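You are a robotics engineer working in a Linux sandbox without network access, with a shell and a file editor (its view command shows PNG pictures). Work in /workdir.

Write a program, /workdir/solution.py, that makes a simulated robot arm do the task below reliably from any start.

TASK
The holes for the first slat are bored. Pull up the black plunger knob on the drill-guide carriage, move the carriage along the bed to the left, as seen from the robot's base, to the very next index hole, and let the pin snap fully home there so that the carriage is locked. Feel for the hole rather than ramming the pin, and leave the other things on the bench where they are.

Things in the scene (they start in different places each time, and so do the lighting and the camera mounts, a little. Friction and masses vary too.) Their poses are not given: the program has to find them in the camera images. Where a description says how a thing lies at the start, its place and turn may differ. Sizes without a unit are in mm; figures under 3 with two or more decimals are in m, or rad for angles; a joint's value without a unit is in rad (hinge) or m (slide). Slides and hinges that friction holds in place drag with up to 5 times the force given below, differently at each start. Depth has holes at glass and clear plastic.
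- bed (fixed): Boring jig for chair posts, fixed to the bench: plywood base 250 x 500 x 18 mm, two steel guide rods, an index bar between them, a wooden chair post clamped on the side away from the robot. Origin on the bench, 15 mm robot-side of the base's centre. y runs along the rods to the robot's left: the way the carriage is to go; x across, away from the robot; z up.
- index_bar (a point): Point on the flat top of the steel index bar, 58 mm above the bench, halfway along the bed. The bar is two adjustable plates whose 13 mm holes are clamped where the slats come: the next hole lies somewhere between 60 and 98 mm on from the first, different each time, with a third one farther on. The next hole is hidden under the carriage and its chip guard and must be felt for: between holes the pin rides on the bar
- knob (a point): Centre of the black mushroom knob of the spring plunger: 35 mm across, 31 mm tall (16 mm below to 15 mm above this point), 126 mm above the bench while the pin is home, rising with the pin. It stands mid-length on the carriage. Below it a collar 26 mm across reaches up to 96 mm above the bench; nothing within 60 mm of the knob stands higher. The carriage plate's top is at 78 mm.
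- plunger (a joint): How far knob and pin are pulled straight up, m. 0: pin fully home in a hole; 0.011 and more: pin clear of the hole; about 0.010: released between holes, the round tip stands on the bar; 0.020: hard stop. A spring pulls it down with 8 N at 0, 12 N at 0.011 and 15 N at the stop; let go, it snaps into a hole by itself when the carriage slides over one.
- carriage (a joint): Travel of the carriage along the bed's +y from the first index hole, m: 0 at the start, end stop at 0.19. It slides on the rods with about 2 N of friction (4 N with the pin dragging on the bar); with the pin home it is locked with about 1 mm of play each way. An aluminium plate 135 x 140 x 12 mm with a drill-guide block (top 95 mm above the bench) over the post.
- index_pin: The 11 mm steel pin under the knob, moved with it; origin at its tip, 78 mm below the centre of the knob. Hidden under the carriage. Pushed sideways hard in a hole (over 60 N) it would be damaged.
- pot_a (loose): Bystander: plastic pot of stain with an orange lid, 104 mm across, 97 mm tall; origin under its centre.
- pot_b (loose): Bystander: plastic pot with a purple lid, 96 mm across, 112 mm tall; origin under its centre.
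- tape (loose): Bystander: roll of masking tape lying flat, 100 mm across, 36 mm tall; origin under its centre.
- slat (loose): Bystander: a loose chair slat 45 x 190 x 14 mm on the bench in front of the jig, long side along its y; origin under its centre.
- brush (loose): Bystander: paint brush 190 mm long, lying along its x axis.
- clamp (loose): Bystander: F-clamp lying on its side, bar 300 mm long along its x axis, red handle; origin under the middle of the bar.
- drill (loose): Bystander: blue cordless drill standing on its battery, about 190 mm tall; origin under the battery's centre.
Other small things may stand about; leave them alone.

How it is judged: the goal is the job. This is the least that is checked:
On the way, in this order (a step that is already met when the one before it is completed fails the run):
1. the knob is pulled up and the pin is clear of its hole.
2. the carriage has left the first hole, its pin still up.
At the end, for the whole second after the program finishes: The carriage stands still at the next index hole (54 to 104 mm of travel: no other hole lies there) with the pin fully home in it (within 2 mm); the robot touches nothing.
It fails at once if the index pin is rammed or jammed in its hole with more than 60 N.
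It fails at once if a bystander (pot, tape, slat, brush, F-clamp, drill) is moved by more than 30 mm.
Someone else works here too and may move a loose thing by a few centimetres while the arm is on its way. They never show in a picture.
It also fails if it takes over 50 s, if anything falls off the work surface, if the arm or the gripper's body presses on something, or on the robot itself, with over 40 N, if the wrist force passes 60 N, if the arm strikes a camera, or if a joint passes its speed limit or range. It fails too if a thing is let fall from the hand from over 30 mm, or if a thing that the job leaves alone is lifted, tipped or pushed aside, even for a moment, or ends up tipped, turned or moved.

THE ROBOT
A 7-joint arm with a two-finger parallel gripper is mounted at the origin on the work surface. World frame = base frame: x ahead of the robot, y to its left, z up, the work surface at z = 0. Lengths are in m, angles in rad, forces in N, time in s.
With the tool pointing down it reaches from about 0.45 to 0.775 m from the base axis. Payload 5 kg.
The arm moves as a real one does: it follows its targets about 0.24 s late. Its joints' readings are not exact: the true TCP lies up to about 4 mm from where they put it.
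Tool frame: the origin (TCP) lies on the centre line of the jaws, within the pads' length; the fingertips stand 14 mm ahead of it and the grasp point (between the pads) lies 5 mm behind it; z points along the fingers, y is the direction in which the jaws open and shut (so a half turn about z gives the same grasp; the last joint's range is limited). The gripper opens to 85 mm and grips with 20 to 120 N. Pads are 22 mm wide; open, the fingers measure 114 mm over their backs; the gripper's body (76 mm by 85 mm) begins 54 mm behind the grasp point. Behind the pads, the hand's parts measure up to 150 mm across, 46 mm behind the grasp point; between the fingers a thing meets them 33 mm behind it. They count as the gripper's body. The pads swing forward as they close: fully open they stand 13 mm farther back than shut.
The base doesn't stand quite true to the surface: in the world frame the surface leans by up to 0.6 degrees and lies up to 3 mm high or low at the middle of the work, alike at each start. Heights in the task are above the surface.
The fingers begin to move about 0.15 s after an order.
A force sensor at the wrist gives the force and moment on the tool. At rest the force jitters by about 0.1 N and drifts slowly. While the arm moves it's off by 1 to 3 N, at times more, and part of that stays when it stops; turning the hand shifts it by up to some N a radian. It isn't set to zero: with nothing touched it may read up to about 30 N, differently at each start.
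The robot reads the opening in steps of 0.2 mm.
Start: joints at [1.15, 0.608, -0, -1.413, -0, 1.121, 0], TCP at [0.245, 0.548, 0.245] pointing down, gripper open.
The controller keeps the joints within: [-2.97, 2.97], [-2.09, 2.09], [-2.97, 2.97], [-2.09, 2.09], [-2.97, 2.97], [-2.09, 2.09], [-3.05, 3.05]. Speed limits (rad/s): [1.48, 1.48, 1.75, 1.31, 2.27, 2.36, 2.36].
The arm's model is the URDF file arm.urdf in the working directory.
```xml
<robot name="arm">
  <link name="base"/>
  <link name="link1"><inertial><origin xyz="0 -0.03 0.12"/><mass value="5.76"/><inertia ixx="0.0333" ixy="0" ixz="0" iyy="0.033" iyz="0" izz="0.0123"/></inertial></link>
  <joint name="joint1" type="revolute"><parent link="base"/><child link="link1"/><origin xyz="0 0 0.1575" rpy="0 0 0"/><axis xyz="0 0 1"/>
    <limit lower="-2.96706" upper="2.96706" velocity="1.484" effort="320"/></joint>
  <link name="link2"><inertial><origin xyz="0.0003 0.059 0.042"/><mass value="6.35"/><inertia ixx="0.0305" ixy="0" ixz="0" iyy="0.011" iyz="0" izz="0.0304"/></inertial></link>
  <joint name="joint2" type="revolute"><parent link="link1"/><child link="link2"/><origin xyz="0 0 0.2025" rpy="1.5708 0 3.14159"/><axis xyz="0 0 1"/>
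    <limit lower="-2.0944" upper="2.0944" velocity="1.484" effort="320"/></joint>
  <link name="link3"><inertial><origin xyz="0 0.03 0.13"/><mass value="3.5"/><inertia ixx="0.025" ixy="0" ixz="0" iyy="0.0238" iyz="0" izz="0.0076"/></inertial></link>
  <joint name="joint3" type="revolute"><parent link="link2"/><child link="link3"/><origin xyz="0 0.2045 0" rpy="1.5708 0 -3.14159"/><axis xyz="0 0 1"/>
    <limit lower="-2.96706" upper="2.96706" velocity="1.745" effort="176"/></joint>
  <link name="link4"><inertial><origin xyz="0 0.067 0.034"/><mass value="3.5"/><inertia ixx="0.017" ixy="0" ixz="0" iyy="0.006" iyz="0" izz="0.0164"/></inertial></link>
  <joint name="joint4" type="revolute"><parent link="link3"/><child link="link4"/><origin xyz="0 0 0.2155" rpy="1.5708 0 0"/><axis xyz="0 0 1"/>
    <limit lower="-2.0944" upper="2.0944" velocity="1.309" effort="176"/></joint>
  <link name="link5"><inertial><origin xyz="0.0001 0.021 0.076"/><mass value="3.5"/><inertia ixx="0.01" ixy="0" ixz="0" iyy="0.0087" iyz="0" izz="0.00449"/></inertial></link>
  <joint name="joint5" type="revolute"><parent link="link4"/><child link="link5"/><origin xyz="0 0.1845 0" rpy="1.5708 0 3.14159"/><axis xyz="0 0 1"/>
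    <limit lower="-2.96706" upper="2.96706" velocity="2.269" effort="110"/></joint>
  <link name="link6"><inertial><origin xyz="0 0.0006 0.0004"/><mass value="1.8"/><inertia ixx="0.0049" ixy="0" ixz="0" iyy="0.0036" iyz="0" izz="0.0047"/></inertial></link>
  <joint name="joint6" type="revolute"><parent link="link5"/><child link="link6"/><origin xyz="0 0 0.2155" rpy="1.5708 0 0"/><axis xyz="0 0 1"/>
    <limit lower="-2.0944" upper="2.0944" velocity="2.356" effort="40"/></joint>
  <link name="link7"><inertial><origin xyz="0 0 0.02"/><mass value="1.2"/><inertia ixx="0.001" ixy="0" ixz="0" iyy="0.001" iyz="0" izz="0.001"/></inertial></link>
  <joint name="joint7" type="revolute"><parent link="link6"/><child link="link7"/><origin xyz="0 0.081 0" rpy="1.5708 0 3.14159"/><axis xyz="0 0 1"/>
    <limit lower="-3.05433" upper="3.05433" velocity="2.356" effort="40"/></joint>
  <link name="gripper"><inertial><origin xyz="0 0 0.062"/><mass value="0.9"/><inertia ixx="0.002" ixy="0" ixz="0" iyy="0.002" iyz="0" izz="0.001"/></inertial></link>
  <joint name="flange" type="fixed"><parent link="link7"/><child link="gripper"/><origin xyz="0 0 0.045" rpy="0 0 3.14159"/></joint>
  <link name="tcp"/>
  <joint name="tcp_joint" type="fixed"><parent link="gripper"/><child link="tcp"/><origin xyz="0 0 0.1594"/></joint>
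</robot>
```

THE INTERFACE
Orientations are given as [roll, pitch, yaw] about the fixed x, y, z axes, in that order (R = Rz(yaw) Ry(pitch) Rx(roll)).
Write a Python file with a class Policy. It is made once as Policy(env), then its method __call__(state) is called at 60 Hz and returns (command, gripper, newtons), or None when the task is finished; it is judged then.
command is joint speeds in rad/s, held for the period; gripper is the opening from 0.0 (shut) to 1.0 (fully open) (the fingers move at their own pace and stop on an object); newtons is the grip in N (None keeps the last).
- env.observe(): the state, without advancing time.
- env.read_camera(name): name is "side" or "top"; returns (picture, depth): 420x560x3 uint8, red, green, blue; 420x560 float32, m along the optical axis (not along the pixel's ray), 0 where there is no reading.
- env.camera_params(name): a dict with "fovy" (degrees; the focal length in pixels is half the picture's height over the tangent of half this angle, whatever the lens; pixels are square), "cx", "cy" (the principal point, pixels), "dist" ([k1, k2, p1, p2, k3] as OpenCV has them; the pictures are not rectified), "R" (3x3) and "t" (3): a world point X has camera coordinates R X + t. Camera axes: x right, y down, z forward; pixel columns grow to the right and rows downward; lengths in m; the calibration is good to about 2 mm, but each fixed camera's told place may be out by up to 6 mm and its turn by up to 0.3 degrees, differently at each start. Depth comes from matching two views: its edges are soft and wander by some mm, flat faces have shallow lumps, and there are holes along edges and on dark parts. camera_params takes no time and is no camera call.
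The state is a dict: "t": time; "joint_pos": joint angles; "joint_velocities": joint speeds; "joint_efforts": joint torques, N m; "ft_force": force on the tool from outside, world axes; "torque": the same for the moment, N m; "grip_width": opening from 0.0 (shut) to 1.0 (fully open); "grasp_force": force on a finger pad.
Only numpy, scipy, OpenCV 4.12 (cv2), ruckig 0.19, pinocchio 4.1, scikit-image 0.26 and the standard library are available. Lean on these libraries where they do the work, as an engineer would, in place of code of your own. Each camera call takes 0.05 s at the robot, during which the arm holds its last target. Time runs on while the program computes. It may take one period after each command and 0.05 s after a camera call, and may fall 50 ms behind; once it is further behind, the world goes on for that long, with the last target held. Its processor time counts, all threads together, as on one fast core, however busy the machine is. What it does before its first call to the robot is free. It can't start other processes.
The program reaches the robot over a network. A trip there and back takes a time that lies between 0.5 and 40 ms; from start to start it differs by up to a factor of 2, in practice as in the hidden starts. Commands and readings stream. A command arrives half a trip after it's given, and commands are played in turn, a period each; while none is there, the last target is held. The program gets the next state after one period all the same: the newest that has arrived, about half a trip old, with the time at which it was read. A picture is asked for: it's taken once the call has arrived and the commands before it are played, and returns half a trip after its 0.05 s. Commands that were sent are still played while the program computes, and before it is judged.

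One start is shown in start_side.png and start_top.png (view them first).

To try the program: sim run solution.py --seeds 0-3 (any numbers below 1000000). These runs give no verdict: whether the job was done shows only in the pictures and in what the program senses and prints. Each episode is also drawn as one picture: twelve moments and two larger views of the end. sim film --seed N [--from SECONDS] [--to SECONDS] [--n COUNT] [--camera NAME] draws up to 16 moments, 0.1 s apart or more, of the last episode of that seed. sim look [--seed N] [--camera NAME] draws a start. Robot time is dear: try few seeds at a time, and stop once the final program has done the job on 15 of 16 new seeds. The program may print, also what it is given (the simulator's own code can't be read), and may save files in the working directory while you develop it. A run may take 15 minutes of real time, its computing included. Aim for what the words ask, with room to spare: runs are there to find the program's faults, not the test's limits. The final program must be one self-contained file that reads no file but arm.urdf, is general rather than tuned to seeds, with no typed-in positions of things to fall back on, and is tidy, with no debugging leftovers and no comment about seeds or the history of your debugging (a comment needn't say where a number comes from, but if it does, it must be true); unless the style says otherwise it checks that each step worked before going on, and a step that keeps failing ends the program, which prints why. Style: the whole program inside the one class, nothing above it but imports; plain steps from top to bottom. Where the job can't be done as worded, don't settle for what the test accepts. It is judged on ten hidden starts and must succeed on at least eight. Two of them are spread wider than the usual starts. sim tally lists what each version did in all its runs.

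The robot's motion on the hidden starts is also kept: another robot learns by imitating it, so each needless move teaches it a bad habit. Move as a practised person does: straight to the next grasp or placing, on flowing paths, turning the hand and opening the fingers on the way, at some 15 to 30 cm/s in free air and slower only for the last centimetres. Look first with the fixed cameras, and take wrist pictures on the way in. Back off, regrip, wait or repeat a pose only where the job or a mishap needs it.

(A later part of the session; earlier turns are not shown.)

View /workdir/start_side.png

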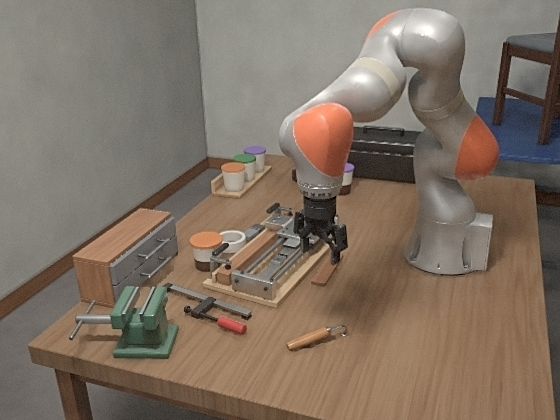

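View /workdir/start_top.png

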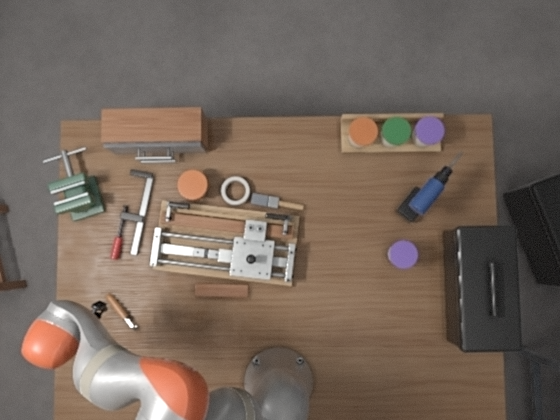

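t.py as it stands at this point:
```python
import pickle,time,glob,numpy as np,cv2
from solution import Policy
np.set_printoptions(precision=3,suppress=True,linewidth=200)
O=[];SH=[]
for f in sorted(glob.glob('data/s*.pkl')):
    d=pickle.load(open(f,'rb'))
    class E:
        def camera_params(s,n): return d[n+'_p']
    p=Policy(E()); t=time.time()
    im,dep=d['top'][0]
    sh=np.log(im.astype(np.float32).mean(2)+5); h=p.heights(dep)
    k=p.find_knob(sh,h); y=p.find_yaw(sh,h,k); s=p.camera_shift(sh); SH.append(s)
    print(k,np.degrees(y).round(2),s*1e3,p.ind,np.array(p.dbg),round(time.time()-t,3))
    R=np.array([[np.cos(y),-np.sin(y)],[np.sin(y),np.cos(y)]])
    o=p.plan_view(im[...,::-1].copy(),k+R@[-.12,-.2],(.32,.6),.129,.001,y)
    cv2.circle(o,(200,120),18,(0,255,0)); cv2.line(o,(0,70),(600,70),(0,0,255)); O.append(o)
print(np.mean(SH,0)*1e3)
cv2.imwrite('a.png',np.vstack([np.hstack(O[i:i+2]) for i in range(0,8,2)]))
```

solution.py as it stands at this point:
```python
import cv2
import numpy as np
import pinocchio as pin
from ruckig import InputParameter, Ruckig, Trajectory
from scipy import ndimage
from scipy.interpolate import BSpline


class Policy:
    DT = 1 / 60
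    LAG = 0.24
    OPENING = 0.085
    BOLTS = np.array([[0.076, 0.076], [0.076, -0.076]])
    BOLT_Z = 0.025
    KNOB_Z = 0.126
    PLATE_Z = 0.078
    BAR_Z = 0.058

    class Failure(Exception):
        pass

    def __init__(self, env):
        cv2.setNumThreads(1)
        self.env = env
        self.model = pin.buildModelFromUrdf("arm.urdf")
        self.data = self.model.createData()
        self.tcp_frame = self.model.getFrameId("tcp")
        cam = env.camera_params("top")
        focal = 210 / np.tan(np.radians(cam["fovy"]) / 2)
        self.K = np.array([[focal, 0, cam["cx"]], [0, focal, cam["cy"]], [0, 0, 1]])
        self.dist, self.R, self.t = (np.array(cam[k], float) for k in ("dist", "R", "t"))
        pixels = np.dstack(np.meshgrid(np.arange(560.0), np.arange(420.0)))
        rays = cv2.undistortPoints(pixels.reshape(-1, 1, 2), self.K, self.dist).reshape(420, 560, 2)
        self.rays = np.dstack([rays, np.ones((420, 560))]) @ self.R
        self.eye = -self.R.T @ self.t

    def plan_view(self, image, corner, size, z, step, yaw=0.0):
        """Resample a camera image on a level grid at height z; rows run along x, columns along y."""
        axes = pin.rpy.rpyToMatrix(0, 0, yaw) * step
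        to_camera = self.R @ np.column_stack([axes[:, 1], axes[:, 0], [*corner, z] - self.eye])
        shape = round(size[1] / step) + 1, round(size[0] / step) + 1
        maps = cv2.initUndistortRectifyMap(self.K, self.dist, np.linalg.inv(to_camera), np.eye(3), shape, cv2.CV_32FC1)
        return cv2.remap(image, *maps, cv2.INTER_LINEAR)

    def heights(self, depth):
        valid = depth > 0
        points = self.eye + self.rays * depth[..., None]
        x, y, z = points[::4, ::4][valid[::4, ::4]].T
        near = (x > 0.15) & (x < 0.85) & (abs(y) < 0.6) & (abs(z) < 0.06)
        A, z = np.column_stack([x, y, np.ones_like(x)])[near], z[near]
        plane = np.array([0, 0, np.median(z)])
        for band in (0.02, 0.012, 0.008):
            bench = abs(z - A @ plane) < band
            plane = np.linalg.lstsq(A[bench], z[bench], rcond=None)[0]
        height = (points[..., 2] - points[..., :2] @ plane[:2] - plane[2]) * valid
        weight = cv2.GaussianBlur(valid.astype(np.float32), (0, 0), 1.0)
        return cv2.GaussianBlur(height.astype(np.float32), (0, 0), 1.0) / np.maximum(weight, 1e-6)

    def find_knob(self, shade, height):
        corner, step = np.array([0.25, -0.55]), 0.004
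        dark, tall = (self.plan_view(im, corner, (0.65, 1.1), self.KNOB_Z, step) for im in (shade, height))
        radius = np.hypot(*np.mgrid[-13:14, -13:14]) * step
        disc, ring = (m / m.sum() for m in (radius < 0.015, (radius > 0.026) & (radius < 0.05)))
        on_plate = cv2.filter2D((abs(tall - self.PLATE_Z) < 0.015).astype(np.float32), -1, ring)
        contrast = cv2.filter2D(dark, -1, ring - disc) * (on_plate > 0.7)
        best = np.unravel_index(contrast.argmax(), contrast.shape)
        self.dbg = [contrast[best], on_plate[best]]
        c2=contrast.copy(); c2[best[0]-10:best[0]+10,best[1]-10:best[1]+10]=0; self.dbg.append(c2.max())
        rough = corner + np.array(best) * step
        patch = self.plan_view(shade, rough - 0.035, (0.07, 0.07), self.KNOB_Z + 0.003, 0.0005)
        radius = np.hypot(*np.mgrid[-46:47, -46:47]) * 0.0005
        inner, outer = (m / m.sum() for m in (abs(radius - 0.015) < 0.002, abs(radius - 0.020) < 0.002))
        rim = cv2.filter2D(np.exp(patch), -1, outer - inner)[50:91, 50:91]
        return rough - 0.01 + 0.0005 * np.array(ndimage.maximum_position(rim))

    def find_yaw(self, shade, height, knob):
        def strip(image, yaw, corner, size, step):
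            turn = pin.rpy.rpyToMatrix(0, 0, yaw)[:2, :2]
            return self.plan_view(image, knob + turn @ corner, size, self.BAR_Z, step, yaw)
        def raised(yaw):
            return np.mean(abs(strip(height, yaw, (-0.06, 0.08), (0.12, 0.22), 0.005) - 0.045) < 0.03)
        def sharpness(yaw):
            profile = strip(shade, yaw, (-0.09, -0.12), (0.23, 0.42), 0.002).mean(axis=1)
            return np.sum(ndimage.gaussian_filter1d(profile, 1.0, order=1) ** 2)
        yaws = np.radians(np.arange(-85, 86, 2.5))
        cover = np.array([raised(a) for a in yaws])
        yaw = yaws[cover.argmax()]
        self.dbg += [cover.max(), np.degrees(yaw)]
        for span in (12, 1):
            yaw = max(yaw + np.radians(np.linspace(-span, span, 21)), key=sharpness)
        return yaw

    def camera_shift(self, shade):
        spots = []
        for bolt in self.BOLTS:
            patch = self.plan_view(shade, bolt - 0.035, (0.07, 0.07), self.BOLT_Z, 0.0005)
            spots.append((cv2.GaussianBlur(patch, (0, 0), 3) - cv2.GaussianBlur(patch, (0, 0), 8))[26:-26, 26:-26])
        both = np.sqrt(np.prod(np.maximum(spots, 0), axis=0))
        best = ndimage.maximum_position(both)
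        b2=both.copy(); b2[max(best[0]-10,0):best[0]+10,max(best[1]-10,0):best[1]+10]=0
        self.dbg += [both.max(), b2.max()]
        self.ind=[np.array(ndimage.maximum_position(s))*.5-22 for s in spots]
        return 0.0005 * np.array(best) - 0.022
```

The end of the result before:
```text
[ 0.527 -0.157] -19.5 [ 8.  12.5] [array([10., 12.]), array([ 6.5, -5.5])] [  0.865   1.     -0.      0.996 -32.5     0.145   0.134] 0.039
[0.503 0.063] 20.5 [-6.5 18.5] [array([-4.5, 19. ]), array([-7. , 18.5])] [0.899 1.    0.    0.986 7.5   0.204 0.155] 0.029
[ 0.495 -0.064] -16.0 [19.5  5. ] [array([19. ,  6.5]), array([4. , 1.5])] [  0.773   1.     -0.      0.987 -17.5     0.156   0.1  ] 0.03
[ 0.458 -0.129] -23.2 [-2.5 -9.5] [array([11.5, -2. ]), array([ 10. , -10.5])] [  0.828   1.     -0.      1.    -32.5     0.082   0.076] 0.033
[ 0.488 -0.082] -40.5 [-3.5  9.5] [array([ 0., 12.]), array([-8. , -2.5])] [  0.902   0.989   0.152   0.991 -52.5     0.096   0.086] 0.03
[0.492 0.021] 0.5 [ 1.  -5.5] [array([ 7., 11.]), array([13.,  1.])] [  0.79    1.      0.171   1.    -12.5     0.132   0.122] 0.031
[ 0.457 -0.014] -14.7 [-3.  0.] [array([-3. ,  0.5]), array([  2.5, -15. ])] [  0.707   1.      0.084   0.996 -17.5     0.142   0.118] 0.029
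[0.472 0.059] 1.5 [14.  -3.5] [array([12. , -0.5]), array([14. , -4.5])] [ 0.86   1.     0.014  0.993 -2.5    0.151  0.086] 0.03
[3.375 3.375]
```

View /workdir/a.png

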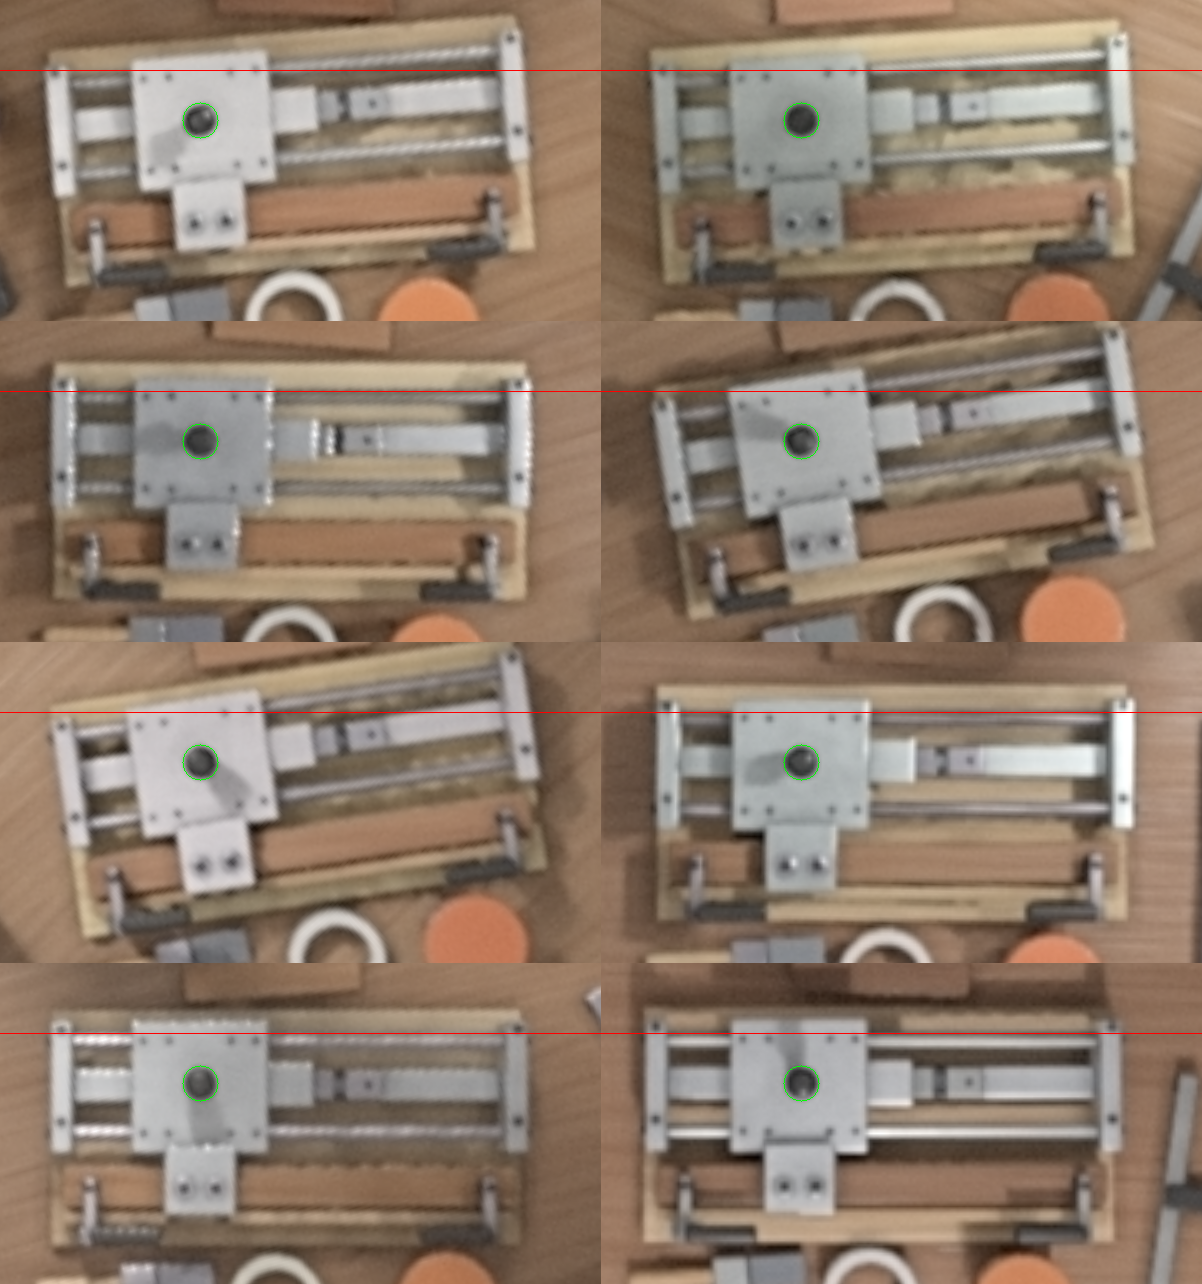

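```bash
cd /workdir; python3 - <<'E'
s=open('solution.py').read()
a=s.index("    def find_yaw"); b=s.index("    def camera_shift")
s=s[:a]+'''    def find_yaw(self, shade, height, knob):
        def sharpness(yaw):
            corner = knob + pin.rpy.rpyToMatrix(0, 0, yaw)[:2, :2] @ (-0.09, -0.12)
            profile = self.plan_view(shade, corner, (0.23, 0.42), self.BAR_Z, 0.002, yaw).mean(axis=1)
            return np.sum(ndimage.gaussian_filter1d(profile, 1.0, order=1) ** 2)
        yaws = np.radians(np.arange(-75, 76, 1.5))
        scores = np.array([sharpness(a) for a in yaws])
        self.dbg += [scores.max()/np.median(scores), scores[abs(yaws-yaws[scores.argmax()])>.2].max()/np.median(scores)]
        return max(yaws[scores.argmax()] + np.radians(np.linspace(-1.2, 1.2, 25)), key=sharpness)

'''+s[b:]
s=s.replace("(cv2.GaussianBlur(patch, (0, 0), 3) - cv2.GaussianBlur(patch, (0, 0), 8))","(cv2.GaussianBlur(patch, (0, 0), 8) - cv2.GaussianBlur(patch, (0, 0), 3))")
s=s.replace("        return 0.0005 * np.array(best) - 0.022","""        patch=self.plan_view(shade,(-0.03,-0.16),(0.19,0.32),0.01,0.001)
        r=cv2.GaussianBlur(patch,(0,0),4)-cv2.GaussianBlur(patch,(0,0),1.5)
        res=[]
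        for R in np.arange(118,126):
            m=np.zeros((146,276),np.float32); cv2.ellipse(m,(138,8),(R,R),0,10,170,1.0)
            c=cv2.matchTemplate(r,m/m.sum(),cv2.TM_CCORR); res.append((c.max(),R,*(np.array(ndimage.maximum_position(c))-22)))
        self.ind.append(np.array(max(res)))
        return 0.0005 * np.array(best) - 0.022""")
open('solution.py','w').write(s)
E
python3 t.py
python3 - <<'E'
import pickle,cv2,numpy as np
o=[]
for i,(r,c) in ((1,(215,292)),(5,(218,296))):
    d=pickle.load(open(f'/workdir/data/s{i}.pkl','rb')); o.append(cv2.resize(d['side'][0][0][r-20:r+30,c-25:c+25,::-1],None,fx=12,fy=12,interpolation=cv2.INTER_CUBIC))
cv2.imwrite('/workdir/b.png',np.clip(np.hstack(o)*1.6,0,255).astype(np.uint8))
E
```

View /workdir/b.png

```text
[ 0.527 -0.157] -14.9 [7.5 4.5] [array([7.5, 4.5]), array([7.5, 5. ]), array([  0.047, 125.   ,   4.   ,   4.   ])] [ 0.865  1.    -0.    21.548  2.094  0.462  0.114] 0.069
[0.503 0.063] 24.1 [-1.5 11.5] [array([-2., 11.]), array([-1.5, 11.5]), array([  0.04, 124.  ,  -5.  ,  10.  ])] [ 0.899  1.     0.    14.212  2.186  0.331  0.179] 0.066
[ 0.495 -0.064] -16.0 [12.  2.] [array([12. ,  1.5]), array([11.5,  2. ]), array([  0.045, 124.   ,   9.   ,   3.   ])] [ 0.773  1.    -0.    15.107  1.988  0.409  0.086] 0.063
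[ 0.458 -0.129] -14.3 [ 4. -5.] [array([ 4., -6.]), array([ 4. , -4.5]), array([  0.048, 122.   ,   5.   ,  -5.   ])] [ 0.828  1.    -0.    16.233  2.964  0.255  0.085] 0.062
[ 0.488 -0.082] -32.0 [-0.5  2. ] [array([0.5, 1.5]), array([-1.5,  2.5]), array([  0.042, 118.   ,   3.   ,   4.   ])] [ 0.902  0.989  0.152 20.661  2.774  0.275  0.098] 0.064
[0.492 0.021] 0.7 [3.5 3.5] [array([3.5, 2.5]), array([4., 5.]), array([  0.04, 124.  ,   0.  ,   4.  ])] [0.79  1.    0.171 9.786 1.996 0.376 0.137] 0.067
[ 0.457 -0.014] -14.7 [ 2.5 -7. ] [array([ 2. , -7.5]), array([ 3.5, -6.5]), array([  0.037, 118.   ,   6.   ,  -8.   ])] [ 0.707  1.     0.084 24.101  2.936  0.311  0.095] 0.066
[0.472 0.059] 1.5 [ 5. -4.] [array([ 4.5, -5. ]), array([ 5.5, -3. ]), array([  0.047, 123.   ,   4.   ,  -4.   ])] [ 0.86   1.     0.014 42.87   4.253  0.376  0.072] 0.069
[4.063 0.938]
```

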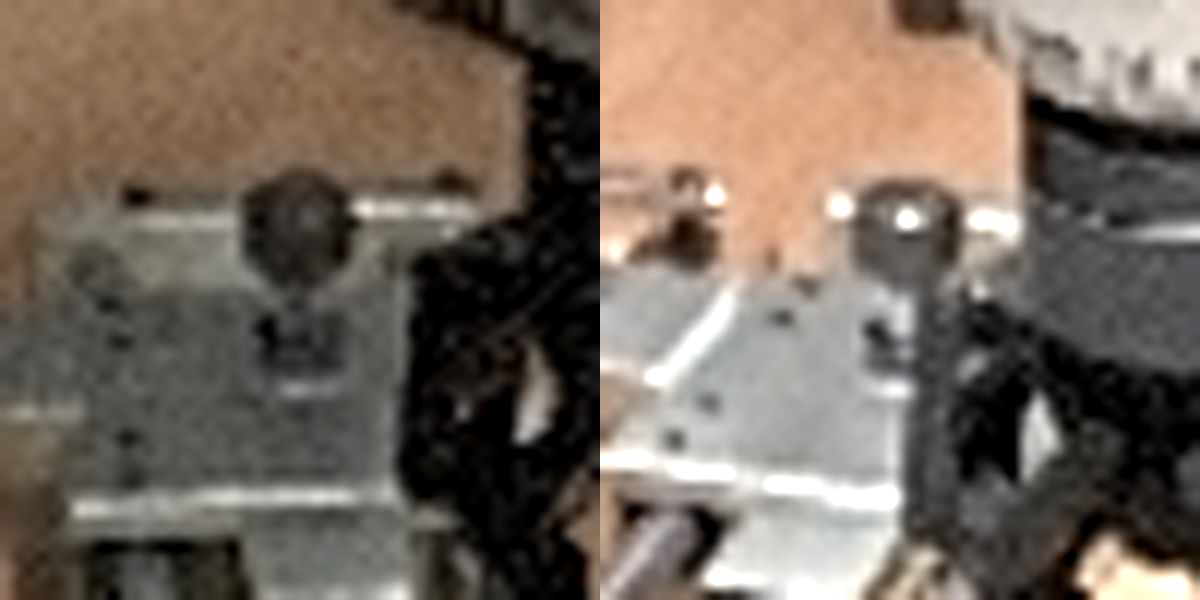

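```bash
cd /workdir; cp solution.py percep_dbg.py; python3 - <<'E'
s=open('solution.py').read()
a=s.index("        patch=self.plan_view(shade,(-0.03"); b=s.index("        return 0.0005 * np.array(best)")
s=s[:a]+s[b:]
s=s.replace("BOLT_Z = 0.025","BOLT_Z = 0.012")
s=s.replace("        self.eye = -self.R.T @ self.t\n","""        self.eye = -self.R.T @ self.t
        self.steps = self.job()
        self.q = None
        self.axes = np.eye(3)
        self.bias = np.zeros(3)
        self.recent = []
        self.opening, self.grip = self.OPENING, 20.0
        self.log=[]; self.ph=0
""")
s+='''
    def __call__(self, state):
        self.state = state
        if self.q is None:
            self.q = np.array(state["joint_pos"], float)
        self.recent = self.recent[-11:] + [np.array(state["ft_force"])]
        self.force = self.axes.T @ (np.mean(self.recent[-2:], axis=0) - self.bias)
        self.tcp = self.axes.T @ self.pose(np.array(state["joint_pos"])).translation
        try:
            next(self.steps)
        except (StopIteration, self.Failure) as e:
            print(repr(e)); np.save('data/log_%d.npy'%(abs(self.t[0])*1e5),np.array(self.log)); print('log_%d'%(abs(self.t[0])*1e5))
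            return None
        self.log.append([state['t'],self.ph,*self.target*1e3,*self.tcp*1e3,*self.force,state['grip_width']*85,state['grasp_force'],*(self.axes.T@state['torque'])])
        return self.joint_speeds(), self.opening / self.OPENING, self.grip

    def pose(self, q):
        pin.framesForwardKinematics(self.model, self.data, q)
        return self.data.oMf[self.tcp_frame].copy()

    def joint_speeds(self):
        now = self.pose(self.q)
        turn = pin.rpy.rpyToMatrix(np.pi, 0, self.hand_yaw) @ now.rotation.T
        error = np.r_[self.axes @ self.target - now.translation, pin.log3(turn)]
        J = pin.computeFrameJacobian(self.model, self.data, self.q, self.tcp_frame, pin.LOCAL_WORLD_ALIGNED)
        J[:, 2] = 0
        speeds = J.T @ np.linalg.solve(J @ J.T + 1e-6 * np.eye(6), error) / self.DT
        speeds /= max(1.0, np.max(abs(speeds) / (0.8 * self.model.velocityLimit)))
        self.q = self.q + speeds * self.DT
        return speeds

    def profile(self, length, speed, accel):
        plan, move = InputParameter(1), Trajectory(1)
        plan.current_position, plan.target_position = [0.0], [length]
        plan.max_velocity, plan.max_acceleration, plan.max_jerk = [speed], [accel], [8 * accel]
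        Ruckig(1).calculate(plan, move)
        return np.array([move.at_time(min(t, move.duration))[0][0] for t in np.arange(0, move.duration + self.DT, self.DT)])

    def give(self, gains, want=(0,0,0)):
        if np.linalg.norm(self.force) > 45: raise self.Failure('force')
        f=self.force-want
        f=f-np.clip(f,-1,1)
        self.target += np.clip(np.array(gains)*1e-3*f,-.01,.01)*self.DT

    def job(self):
        picture, depth = self.env.read_camera("top")
        shade = np.log(picture.astype(np.float32).mean(axis=2) + 5)
        knob = self.find_knob(shade, self.heights(depth))
        yaw = self.find_yaw(shade, None, knob)
        sh=self.camera_shift(shade)
        knob = knob - sh
        print(knob, np.degrees(yaw), sh)
        self.axes = pin.rpy.rpyToMatrix(0, 0, yaw)
        start = self.pose(self.q)
        y0 = pin.rpy.matrixToRpy(start.rotation)[2]
        turn = (yaw + self.JAW - y0 + np.pi / 2 + 0.4*(self.JAW==0)*2) % np.pi - np.pi / 2- 0.4*(self.JAW==0)*2
        p0 = start.translation
        mid = (p0[:2] + knob) / 2
        mid *= max(1, 0.5 / np.linalg.norm(mid))
        pts = np.array([p0, [*mid, p0[2]], [*knob, 0.23], [*knob, 0.19], [*knob, 0.122]])
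        path = BSpline([0,0,0,0,.7,1,1,1,1], pts, 3)(np.linspace(0, 1, 1000)) @ self.axes
        s = np.r_[0, np.cumsum(np.linalg.norm(np.diff(path, axis=0), axis=1))]
        for d in self.profile(s[-1], 0.28, 0.35):
            self.target = np.array([np.interp(d, s, c) for c in path.T])
            u = min(1, d / (s[-1] - 0.06)); u = u*u*(3-2*u)
            self.hand_yaw = y0 + turn * u
            self.opening = 0.085 - 0.02 * u
            yield
        self.ph=1
        for _ in range(30): yield
        self.bias = np.mean(self.recent[-6:], axis=0)
        yield
        self.ph=2
        g0=self.target.copy()
        for i in range(130):
            self.opening = max(0, self.opening - 0.03*self.DT)
            self.give([.15,.15,0]); yield
        self.grip=60
        self.ph=3
        for i in range(40):
            self.give([.1,.1,0]); yield
        home=self.tcp.copy()
        print('centre',(self.target-g0)*1e3)
        self.ph=4
        for d in np.diff(self.profile(0.015,0.02,0.1)):
            self.target[2]+=d; self.give([.08,.08,0]); yield
        for i in range(30):
            self.give([.08,0,0]); yield
        self.ph=5
        for d in np.diff(self.profile(0.03,0.02,0.05)):
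            self.target[1]+=d; self.give([.08,0,0]); yield
        self.ph=6
        for i in range(200):
            self.target[2]-=0.003*self.DT; self.give([.08,0,0]); yield
            if self.force[2]>-6: break
        for i in range(40):
            self.give([.08,0,0.05],(0,0,-2)); yield
        self.ph=7
        while self.tcp[1]-home[1]<0.104:
            self.target[1]+=0.012*self.DT; self.give([.08,0,0.05],(0,0,-2)); yield
            if self.force[2]<-8 and self.tcp[1]-home[1]>0.05: break
        print('edge',(self.tcp-home)*1e3)
        self.ph=8
        for d in np.diff(self.profile(self.tcp[1]+0.004-self.target[1],0.012,0.1)):
            self.target[1]+=d; self.give([.08,0,0]); yield
        self.ph=9
        for i in range(250):
            self.target[2]-=0.004*self.DT; self.give([.08,.08,0]); yield
            if self.force[2]>0: break
        for i in range(20): yield
        print('end',(self.tcp-home)*1e3)
        self.ph=10
        self.opening=0.065
        for i in range(30): yield
        for d in np.diff(self.profile(0.06,0.2,0.5)):
            self.target[2]+=d; yield
    JAW=np.pi/2
'''
open('exp.py','w').write(s)
open('exp2.py','w').write(s.replace("JAW=np.pi/2","JAW=0").replace("log_%d","logb_%d"))
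E
cat > pl.py <<'E'
import numpy as np,cv2,sys
def panel(t,ys,ph,name,W=1500,H=210):
    im=np.full((H,W,3),255,np.uint8); lo,hi=np.min(ys),np.max(ys); m=(hi-lo)*.05+1e-6; lo-=m;hi+=m
    X=lambda a:(50+(a-t[0])/(t[-1]-t[0])*(W-60)); Y=lambda a:H-(a-lo)/(hi-lo)*H
    st=min((s for s in (.1,.2,.5,1,2,5,10,20,50,100,200) if (hi-lo)/s<10))
    for v in np.arange(np.ceil(lo/st)*st,hi,st):
        cv2.line(im,(50,int(Y(v))),(W,int(Y(v))),(225,)*3); cv2.putText(im,'%g'%round(v,2),(2,int(Y(v))+4),0,.4,(0,0,0))
    for v in np.arange(np.ceil(t[0]),t[-1]):
        cv2.line(im,(int(X(v)),0),(int(X(v)),H),(225,)*3); cv2.putText(im,'%g'%v,(int(X(v)),H-3),0,.4,(0,0,0))
    for i in np.nonzero(np.diff(ph))[0]: cv2.line(im,(int(X(t[i+1])),0),(int(X(t[i+1])),H),(200,100,200))
    for y,c in zip(ys.T,((0,0,220),(0,160,0),(220,0,0),(0,0,0))):
        cv2.polylines(im,[np.c_[X(t),Y(y)].astype(np.int32)],False,c,1,cv2.LINE_AA)
    cv2.putText(im,name,(60,15),0,.5,(0,0,0)); im[-1]=0; return im
o=[]
for f in sys.argv[1:]:
    L=np.load(f'data/{f}.npy'); L=L[L[:,1]>=1]; L=L[L[:,7]<L[:,7].min()+25]; t=L[:,0]; ph=L[:,1]; r=L[0,2:5]
    o+=[panel(t,L[:,8:11],ph,f+' F xyz(rgb)'),panel(t,np.c_[L[:,5]-r[0],(L[:,6]-r[1])/10,L[:,7]-r[2],np.minimum(L[:,11]-35,15)],ph,'x, y/10, z, width-35')]
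cv2.imwrite('a.png',np.vstack(o))
E
sim run exp.py --seeds 0; sim run exp2.py --seeds 0; python3 pl.py $(cd data; ls log*.npy | sed s/.npy//)
```

View /workdir/a.png

```text
seed 0: ran (22.61 s)
  peaks (forces smoothed over 0.04 s; joint_speed as a share of its limit): {'wrist_N': 36.45, 'joint_speed': 0.4}
  printed:
    [ 0.523  -0.1615] -14.899999999999999 [0.0045 0.005 ]
    centre [-2.49228485  0.          0.        ]
    edge [5.54214279e-02 6.88847088e+01 1.08909539e+01]
    end [ 0.28102467 72.47609031  0.42395385]
    StopIteration()
    log_2323
seed 0 drawn, picture: /workdir/pics/film_9_0.png
1 run
seed 0: ran (22.71 s)
  peaks (forces smoothed over 0.04 s; joint_speed as a share of its limit): {'wrist_N': 27.51, 'joint_speed': 0.4}
  printed:
    [ 0.523  -0.1615] -14.899999999999999 [0.0045 0.005 ]
    centre [-0.21483955  0.49907113  0.        ]
    edge [4.38815884e-02 6.92301289e+01 1.08539195e+01]
    end [ 0.25794347 72.91945386  0.38587391]
    StopIteration()
    logb_2323
seed 0 drawn, picture: /workdir/pics/film_10_0.png
1 run
```

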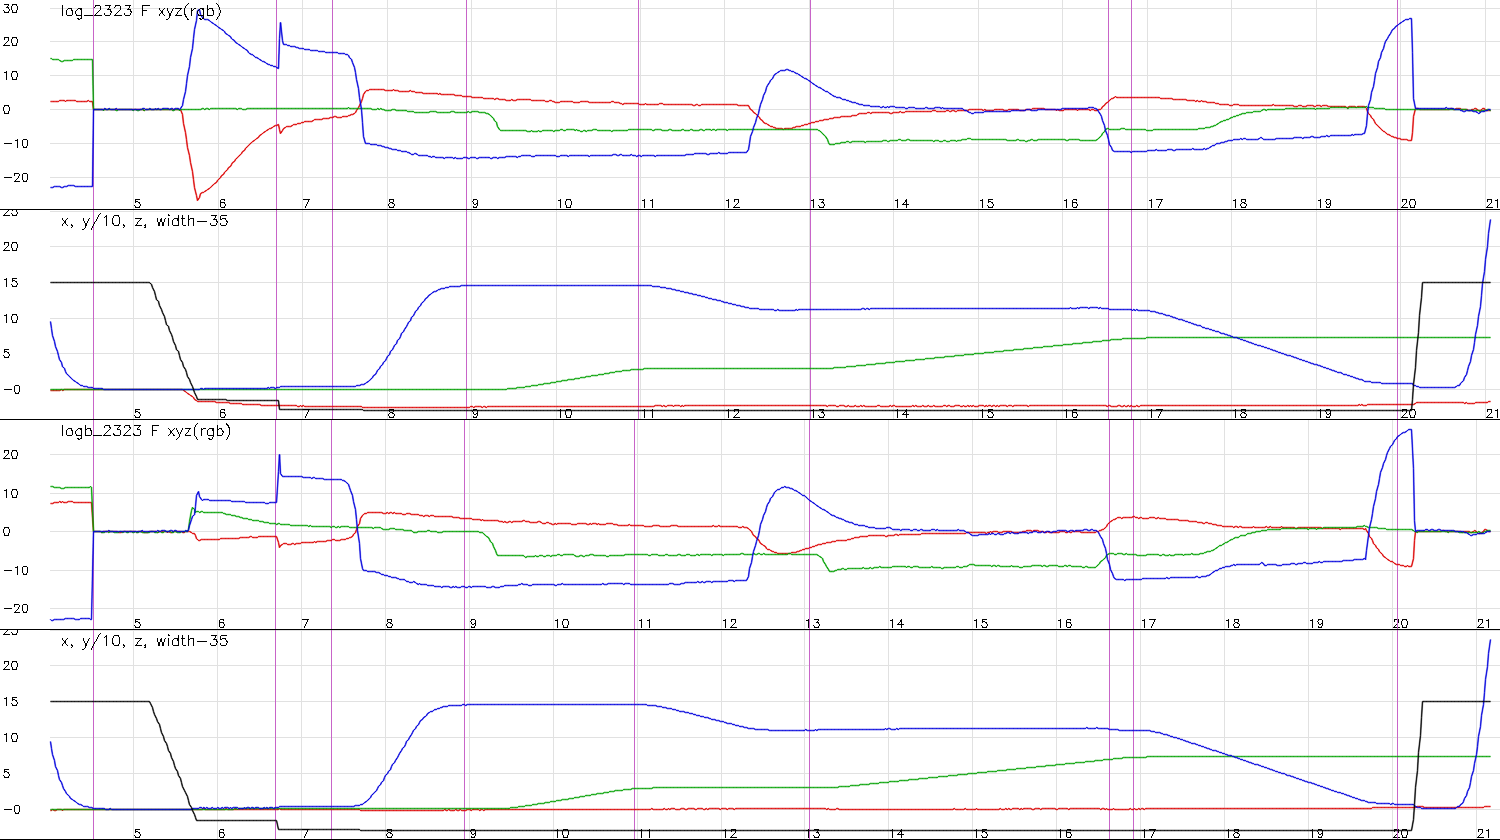

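```bash
cd /workdir; python3 - <<'E'
import numpy as np
from scipy import signal,optimize
np.set_printoptions(precision=2,suppress=True,linewidth=200,threshold=100000)
L=np.load('data/log_2323.npy'); print(L[:5,0])
A=L[(L[:,1]<=1)][3:]; t=A[:,0]
def sim(p):
    tt=np.arange(t[0],t[-1],.001); u=np.interp(tt-p[0],t,A[:,3])-A[0,3]
    for T in p[1:]:
        a=np.exp(-.001/abs(T)); u=signal.lfilter([1-a],[1,-a],u)
    return np.interp(t,tt,u)+A[0,3]-A[:,6]
for p in ([.05,.2],[.05,.15,.05]):
    r=optimize.least_squares(sim,p); print(r.x*1e3,np.std(r.fun))
print(L[(L[:,0]>5.4)&(L[:,0]<6.0)][::2]); print(L[(L[:,0]>6.6)&(L[:,0]<6.9)][::2]);print(L[(L[:,0]>16.2)&(L[:,0]<18.6)][::4])
L=np.load('data/logb_2323.npy');print(L[(L[:,0]>5.5)&(L[:,0]<6.0)][::2]); print(L[L[:,1]==2][0])
E
```

View /workdir/pics/film_10_0.png

```text
[0.   0.07 0.09 0.11 0.12]
[126.53 148.36] 0.17282343161482122
[ 72.24 124.74  78.16] 0.10220445506382872
[[  5.41   2.   546.94 -21.59 122.   546.92 -21.59 122.    -0.08  -0.04   0.17  43.79   0.     0.45  -0.28  -0.14]
 [  5.44   2.   546.94 -21.59 122.   546.94 -21.6  122.01  -0.11  -0.09   0.2   42.74   0.     0.44  -0.28  -0.14]
 [  5.47   2.   546.94 -21.59 122.   546.92 -21.59 121.98  -0.05  -0.16   0.13  41.69   0.     0.45  -0.28  -0.14]
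 [  5.51   2.   546.94 -21.59 122.   546.93 -21.58 121.99   0.03  -0.07   0.24  40.64   0.     0.45  -0.28  -0.14]
 [  5.54   2.   546.94 -21.59 122.   546.94 -21.6  122.     0.01  -0.17   0.07  39.76   0.     0.44  -0.29  -0.15]
 [  5.58   2.   546.94 -21.59 122.   546.89 -21.6  122.    -1.43  -0.06   1.08  38.71   1.3    0.45   0.27  -0.14]
 [  5.61   2.   546.92 -21.59 122.   546.66 -21.59 121.96  -6.73   0.01   5.21  37.84   3.6    0.45   1.29  -0.13]
 [  5.64   2.   546.87 -21.59 122.   546.39 -21.57 121.97 -11.35   0.03  10.15  36.79   5.82   0.48   2.27  -0.12]
 [  5.67   2.   546.8  -21.59 122.   546.07 -21.59 121.97 -15.78   0.08  15.4   35.91   8.19   0.48   3.31  -0.13]
 [  5.71   2.   546.71 -21.59 122.   545.78 -21.59 121.99 -20.72  -0.1   20.89  35.04  10.63   0.49   4.36  -0.13]
 [  5.74   2.   546.6  -21.59 122.   545.44 -21.6  122.   -25.49  -0.    26.41  33.98  13.12   0.51   5.41  -0.12]
 [  5.78   2.   546.47 -21.59 122.   545.27 -21.58 122.05 -25.99   0.11  29.59  33.63  17.12   0.52   5.11  -0.12]
 [  5.81   2.   546.35 -21.59 122.   545.28 -21.57 122.08 -24.67   0.2   27.28  33.63  17.24   0.52   5.09  -0.12]
 [  5.84   2.   546.23 -21.59 122.   545.27 -21.59 122.1  -24.22   0.13  26.77  33.63  17.27   0.52   4.99  -0.13]
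 [  5.88   2.   546.12 -21.59 122.   545.25 -21.57 122.1  -23.76   0.17  26.54  33.63  17.31   0.51   4.86  -0.12]
 [  5.91   2.   546.01 -21.59 122.   545.2  -21.59 122.08 -23.19   0.18  26.05  33.63  17.36   0.52   4.72  -0.12]
 [  5.94   2.   545.9  -21.59 122.   545.19 -21.59 122.1  -22.29   0.23  25.49  33.63  17.41   0.51   4.58  -0.12]
 [  5.97   2.   545.8  -21.59 122.   545.17 -21.57 122.1  -21.56   0.21  24.92  33.63  17.47   0.52   4.4   -0.12]]
[[  6.61   2.   544.69 -21.59 122.   544.72 -21.59 122.2   -5.72   0.36  13.21  33.46  18.6    0.52   1.29  -0.14]
 [  6.64   2.   544.66 -21.59 122.   544.7  -21.59 122.21  -5.26   0.22  13.    33.46  18.63   0.52   1.2   -0.13]
 [  6.67   2.   544.64 -21.59 122.   544.69 -21.58 122.2   -4.81   0.32  12.67  33.46  18.66   0.5    1.1   -0.14]
 [  6.71   3.   544.63 -21.59 122.   544.7  -21.57 122.22  -4.43   0.29  12.29  33.46  18.69   0.51   1.03  -0.14]
 [  6.74   3.   544.61 -21.59 122.   544.68 -21.58 122.37  -7.09   0.4   25.83  32.23  60.05   0.55   1.73  -0.14]
 [  6.78   3.   544.6  -21.59 122.   544.67 -21.6  122.38  -5.55   0.29  19.16  32.23  59.8    0.54   1.51  -0.14]
 [  6.81   3.   544.58 -21.59 122.   544.65 -21.58 122.39  -5.16   0.29  19.11  32.23  59.77   0.54   1.48  -0.14]
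 [  6.84   3.   544.57 -21.59 122.   544.65 -21.6  122.4   -4.93   0.39  18.94  32.23  59.74   0.54   1.42  -0.13]
 [  6.88   3.   544.56 -21.59 122.   544.62 -21.59 122.39  -4.73   0.26  18.67  32.23  59.73   0.54   1.38  -0.13]]
[[ 16.21   7.   544.87  47.01 133.51 544.66  43.11 133.42   0.04  -9.06   0.19  32.06  61.94  -1.34   0.46  -0.13]
 [ 16.27   7.   544.87  47.81 133.52 544.65  43.88 133.42  -0.03  -9.07   0.4   32.06  61.94  -1.34   0.47  -0.12]
 [ 16.34   7.   544.87  48.61 133.52 544.64  44.7  133.43  -0.1   -9.17   0.48  32.06  61.95  -1.34   0.47  -0.12]
 [ 16.41   7.   544.87  49.41 133.53 544.66  45.5  133.42  -0.18  -8.86  -0.07  32.06  61.91  -1.22   0.42  -0.13]
 [ 16.48   7.   544.87  50.21 133.53 544.65  46.39 133.4    0.82  -7.    -3.33  32.06  61.6   -0.87   0.25  -0.13]
 [ 16.54   8.   544.87  50.81 133.52 544.63  47.28 133.28   2.4   -5.69  -8.92  32.06  61.09  -0.68  -0.07  -0.14]
 [ 16.61   8.   544.88  50.89 133.52 544.61  48.1  133.18   3.64  -6.01 -12.48  32.06  60.85  -0.74  -0.28  -0.14]
 [ 16.68   8.   544.9   51.1  133.52 544.63  48.81 133.15   3.65  -5.79 -12.31  32.06  60.85  -0.73  -0.28  -0.14]
 [ 16.74   8.   544.91  51.26 133.52 544.62  49.39 133.14   3.64  -5.77 -12.51  32.06  60.84  -0.74  -0.29  -0.14]
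 [ 16.81   9.   544.93  51.27 133.45 544.63  49.8  133.15   3.53  -5.89 -12.57  32.06  60.84  -0.74  -0.27  -0.14]
 [ 16.88   9.   544.94  51.25 133.19 544.64  50.16 133.15   3.63  -5.89 -12.41  32.06  60.84  -0.73  -0.26  -0.14]
 [ 16.94   9.   544.95  51.22 132.92 544.62  50.4  133.1    3.51  -6.01 -12.44  32.06  60.82  -0.73  -0.25  -0.14]
 [ 17.01   9.   544.97  51.19 132.65 544.67  50.56 133.04   3.69  -6.09 -12.26  32.06  60.82  -0.73  -0.29  -0.14]
 [ 17.07   9.   544.98  51.17 132.39 544.67  50.62 132.89   3.59  -5.93 -12.17  32.06  60.82  -0.74  -0.27  -0.13]
 [ 17.14   9.   545.    51.14 132.12 544.66  50.67 132.68   3.49  -5.93 -12.05  32.06  60.83  -0.73  -0.24  -0.13]
 [ 17.21   9.   545.01  51.11 131.85 544.68  50.68 132.48   3.38  -6.02 -12.05  32.06  60.84  -0.74  -0.22  -0.13]
 [ 17.27   9.   545.02  51.09 131.59 544.67  50.67 132.23   3.2   -5.92 -11.94  32.06  60.84  -0.73  -0.2   -0.13]
 [ 17.34   9.   545.03  51.06 131.32 544.7   50.67 132.     3.04  -5.91 -11.97  32.06  60.85  -0.71  -0.17  -0.14]
 [ 17.41   9.   545.04  51.03 131.05 544.69  50.64 131.73   3.1   -5.91 -11.84  32.06  60.86  -0.7   -0.14  -0.13]
 [ 17.48   9.   545.05  51.01 130.79 544.7   50.62 131.48   2.8   -5.8  -11.81  32.06  60.87  -0.7   -0.13  -0.13]
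 [ 17.54   9.   545.06  50.98 130.52 544.72  50.61 131.22   2.68  -5.89 -11.66  32.06  60.88  -0.69  -0.1   -0.14]
 [ 17.61   9.   545.07  50.96 130.25 544.7   50.59 130.93   2.49  -5.63 -11.73  32.06  60.88  -0.66  -0.08  -0.13]
 [ 17.68   9.   545.08  50.93 129.99 544.71  50.57 130.68   2.31  -5.51 -11.67  32.06  60.89  -0.61  -0.06  -0.14]
 [ 17.74   9.   545.08  50.91 129.72 544.71  50.59 130.43   2.02  -5.19 -11.25  32.06  60.93  -0.54  -0.02  -0.14]
 [ 17.81   9.   545.09  50.89 129.45 544.73  50.56 130.17   1.83  -4.7  -10.4   32.06  61.01  -0.43   0.05  -0.13]
 [ 17.88   9.   545.09  50.87 129.19 544.69  50.61 129.89   1.61  -3.67  -9.88  32.06  61.05  -0.25   0.09  -0.14]
 [ 17.94   9.   545.09  50.86 128.92 544.71  50.63 129.65   1.42  -2.95  -9.37  32.06  61.08  -0.11   0.13  -0.14]
 [ 18.01   9.   545.1   50.85 128.65 544.73  50.67 129.41   1.33  -2.29  -9.05  32.06  61.1    0.01   0.15  -0.14]
 [ 18.07   9.   545.1   50.85 128.39 544.72  50.72 129.14   1.36  -1.67  -8.87  32.06  61.11   0.14   0.17  -0.14]
 [ 18.14   9.   545.1   50.84 128.12 544.74  50.74 128.9    1.23  -1.21  -8.66  32.06  61.12   0.24   0.18  -0.15]
 [ 18.21   9.   545.1   50.84 127.85 544.75  50.73 128.62   1.1   -0.9   -8.88  32.06  61.12   0.31   0.19  -0.13]
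 [ 18.27   9.   545.1   50.84 127.59 544.74  50.77 128.35   1.19  -0.58  -8.84  32.06  61.12   0.37   0.19  -0.15]
 [ 18.34   9.   545.1   50.84 127.32 544.75  50.8  128.09   1.2   -0.44  -8.15  32.06  61.18   0.41   0.22  -0.15]
 [ 18.41   9.   545.1   50.84 127.05 544.73  50.8  127.81   1.32  -0.17  -8.84  32.06  61.15   0.47   0.19  -0.14]
 [ 18.48   9.   545.11  50.84 126.79 544.74  50.8  127.54   1.31  -0.06  -8.84  32.06  61.15   0.48   0.18  -0.15]
 [ 18.54   9.   545.11  50.84 126.52 544.73  50.82 127.28   1.27   0.01  -8.6   32.06  61.15   0.5    0.19  -0.15]]
[[  5.51   2.   546.94 -21.59 122.   546.93 -21.58 121.99   0.04  -0.06   0.21  40.64   0.     0.2   -0.19  -0.04]
 [  5.54   2.   546.94 -21.59 122.   546.94 -21.6  122.     0.02  -0.16   0.06  39.76   0.     0.18  -0.19  -0.04]
 [  5.58   2.   546.94 -21.59 122.   546.92 -21.6  122.     0.03  -0.05   0.09  38.71   0.     0.19  -0.18  -0.04]
 [  5.61   2.   546.94 -21.59 122.   546.92 -21.59 121.98  -0.09  -0.05   0.17  37.66   0.     0.19  -0.19  -0.03]
 [  5.64   2.   546.94 -21.59 122.   546.94 -21.58 122.    -0.05   0.01   0.18  36.79   0.01   0.2   -0.19  -0.03]
 [  5.67   2.   546.94 -21.58 122.   546.93 -21.55 122.     0.02   2.77   1.66  35.74   2.25   1.11  -0.15  -0.04]
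 [  5.71   2.   546.94 -21.56 122.   546.97 -21.32 122.05  -0.46   6.35   3.98  34.86   2.9    1.44  -0.06  -0.03]
 [  5.74   2.   546.94 -21.54 122.   546.96 -21.23 122.08  -1.01   5.05   6.58  33.81   9.23   1.29   0.13  -0.02]
 [  5.78   2.   546.94 -21.52 122.   546.99 -21.2  122.17  -2.38   5.31  10.36  33.46  19.59   1.39   0.33  -0.02]
 [  5.81   2.   546.93 -21.5  122.   546.98 -21.19 122.2   -2.07   5.15   8.36  33.46  19.52   1.37   0.24  -0.02]
 [  5.84   2.   546.93 -21.48 122.   547.   -21.2  122.21  -1.97   5.07   8.26  33.46  19.52   1.36   0.24  -0.03]
 [  5.88   2.   546.92 -21.46 122.   546.99 -21.17 122.21  -2.03   5.06   8.27  33.46  19.51   1.35   0.23  -0.02]
 [  5.91   2.   546.91 -21.44 122.   546.97 -21.18 122.18  -2.11   5.04   8.18  33.46  19.51   1.35   0.22  -0.02]
 [  5.94   2.   546.91 -21.42 122.   546.97 -21.17 122.19  -1.98   5.03   8.18  33.46  19.51   1.33   0.23  -0.02]
 [  5.97   2.   546.9  -21.4  122.   546.98 -21.13 122.19  -2.05   5.02   8.13  33.46  19.5    1.33   0.21  -0.02]]
[  4.53   2.   546.94 -21.59 122.   546.93 -21.59 122.19   0.01  -0.     0.05  64.99   0.     0.19  -0.19  -0.04]
```

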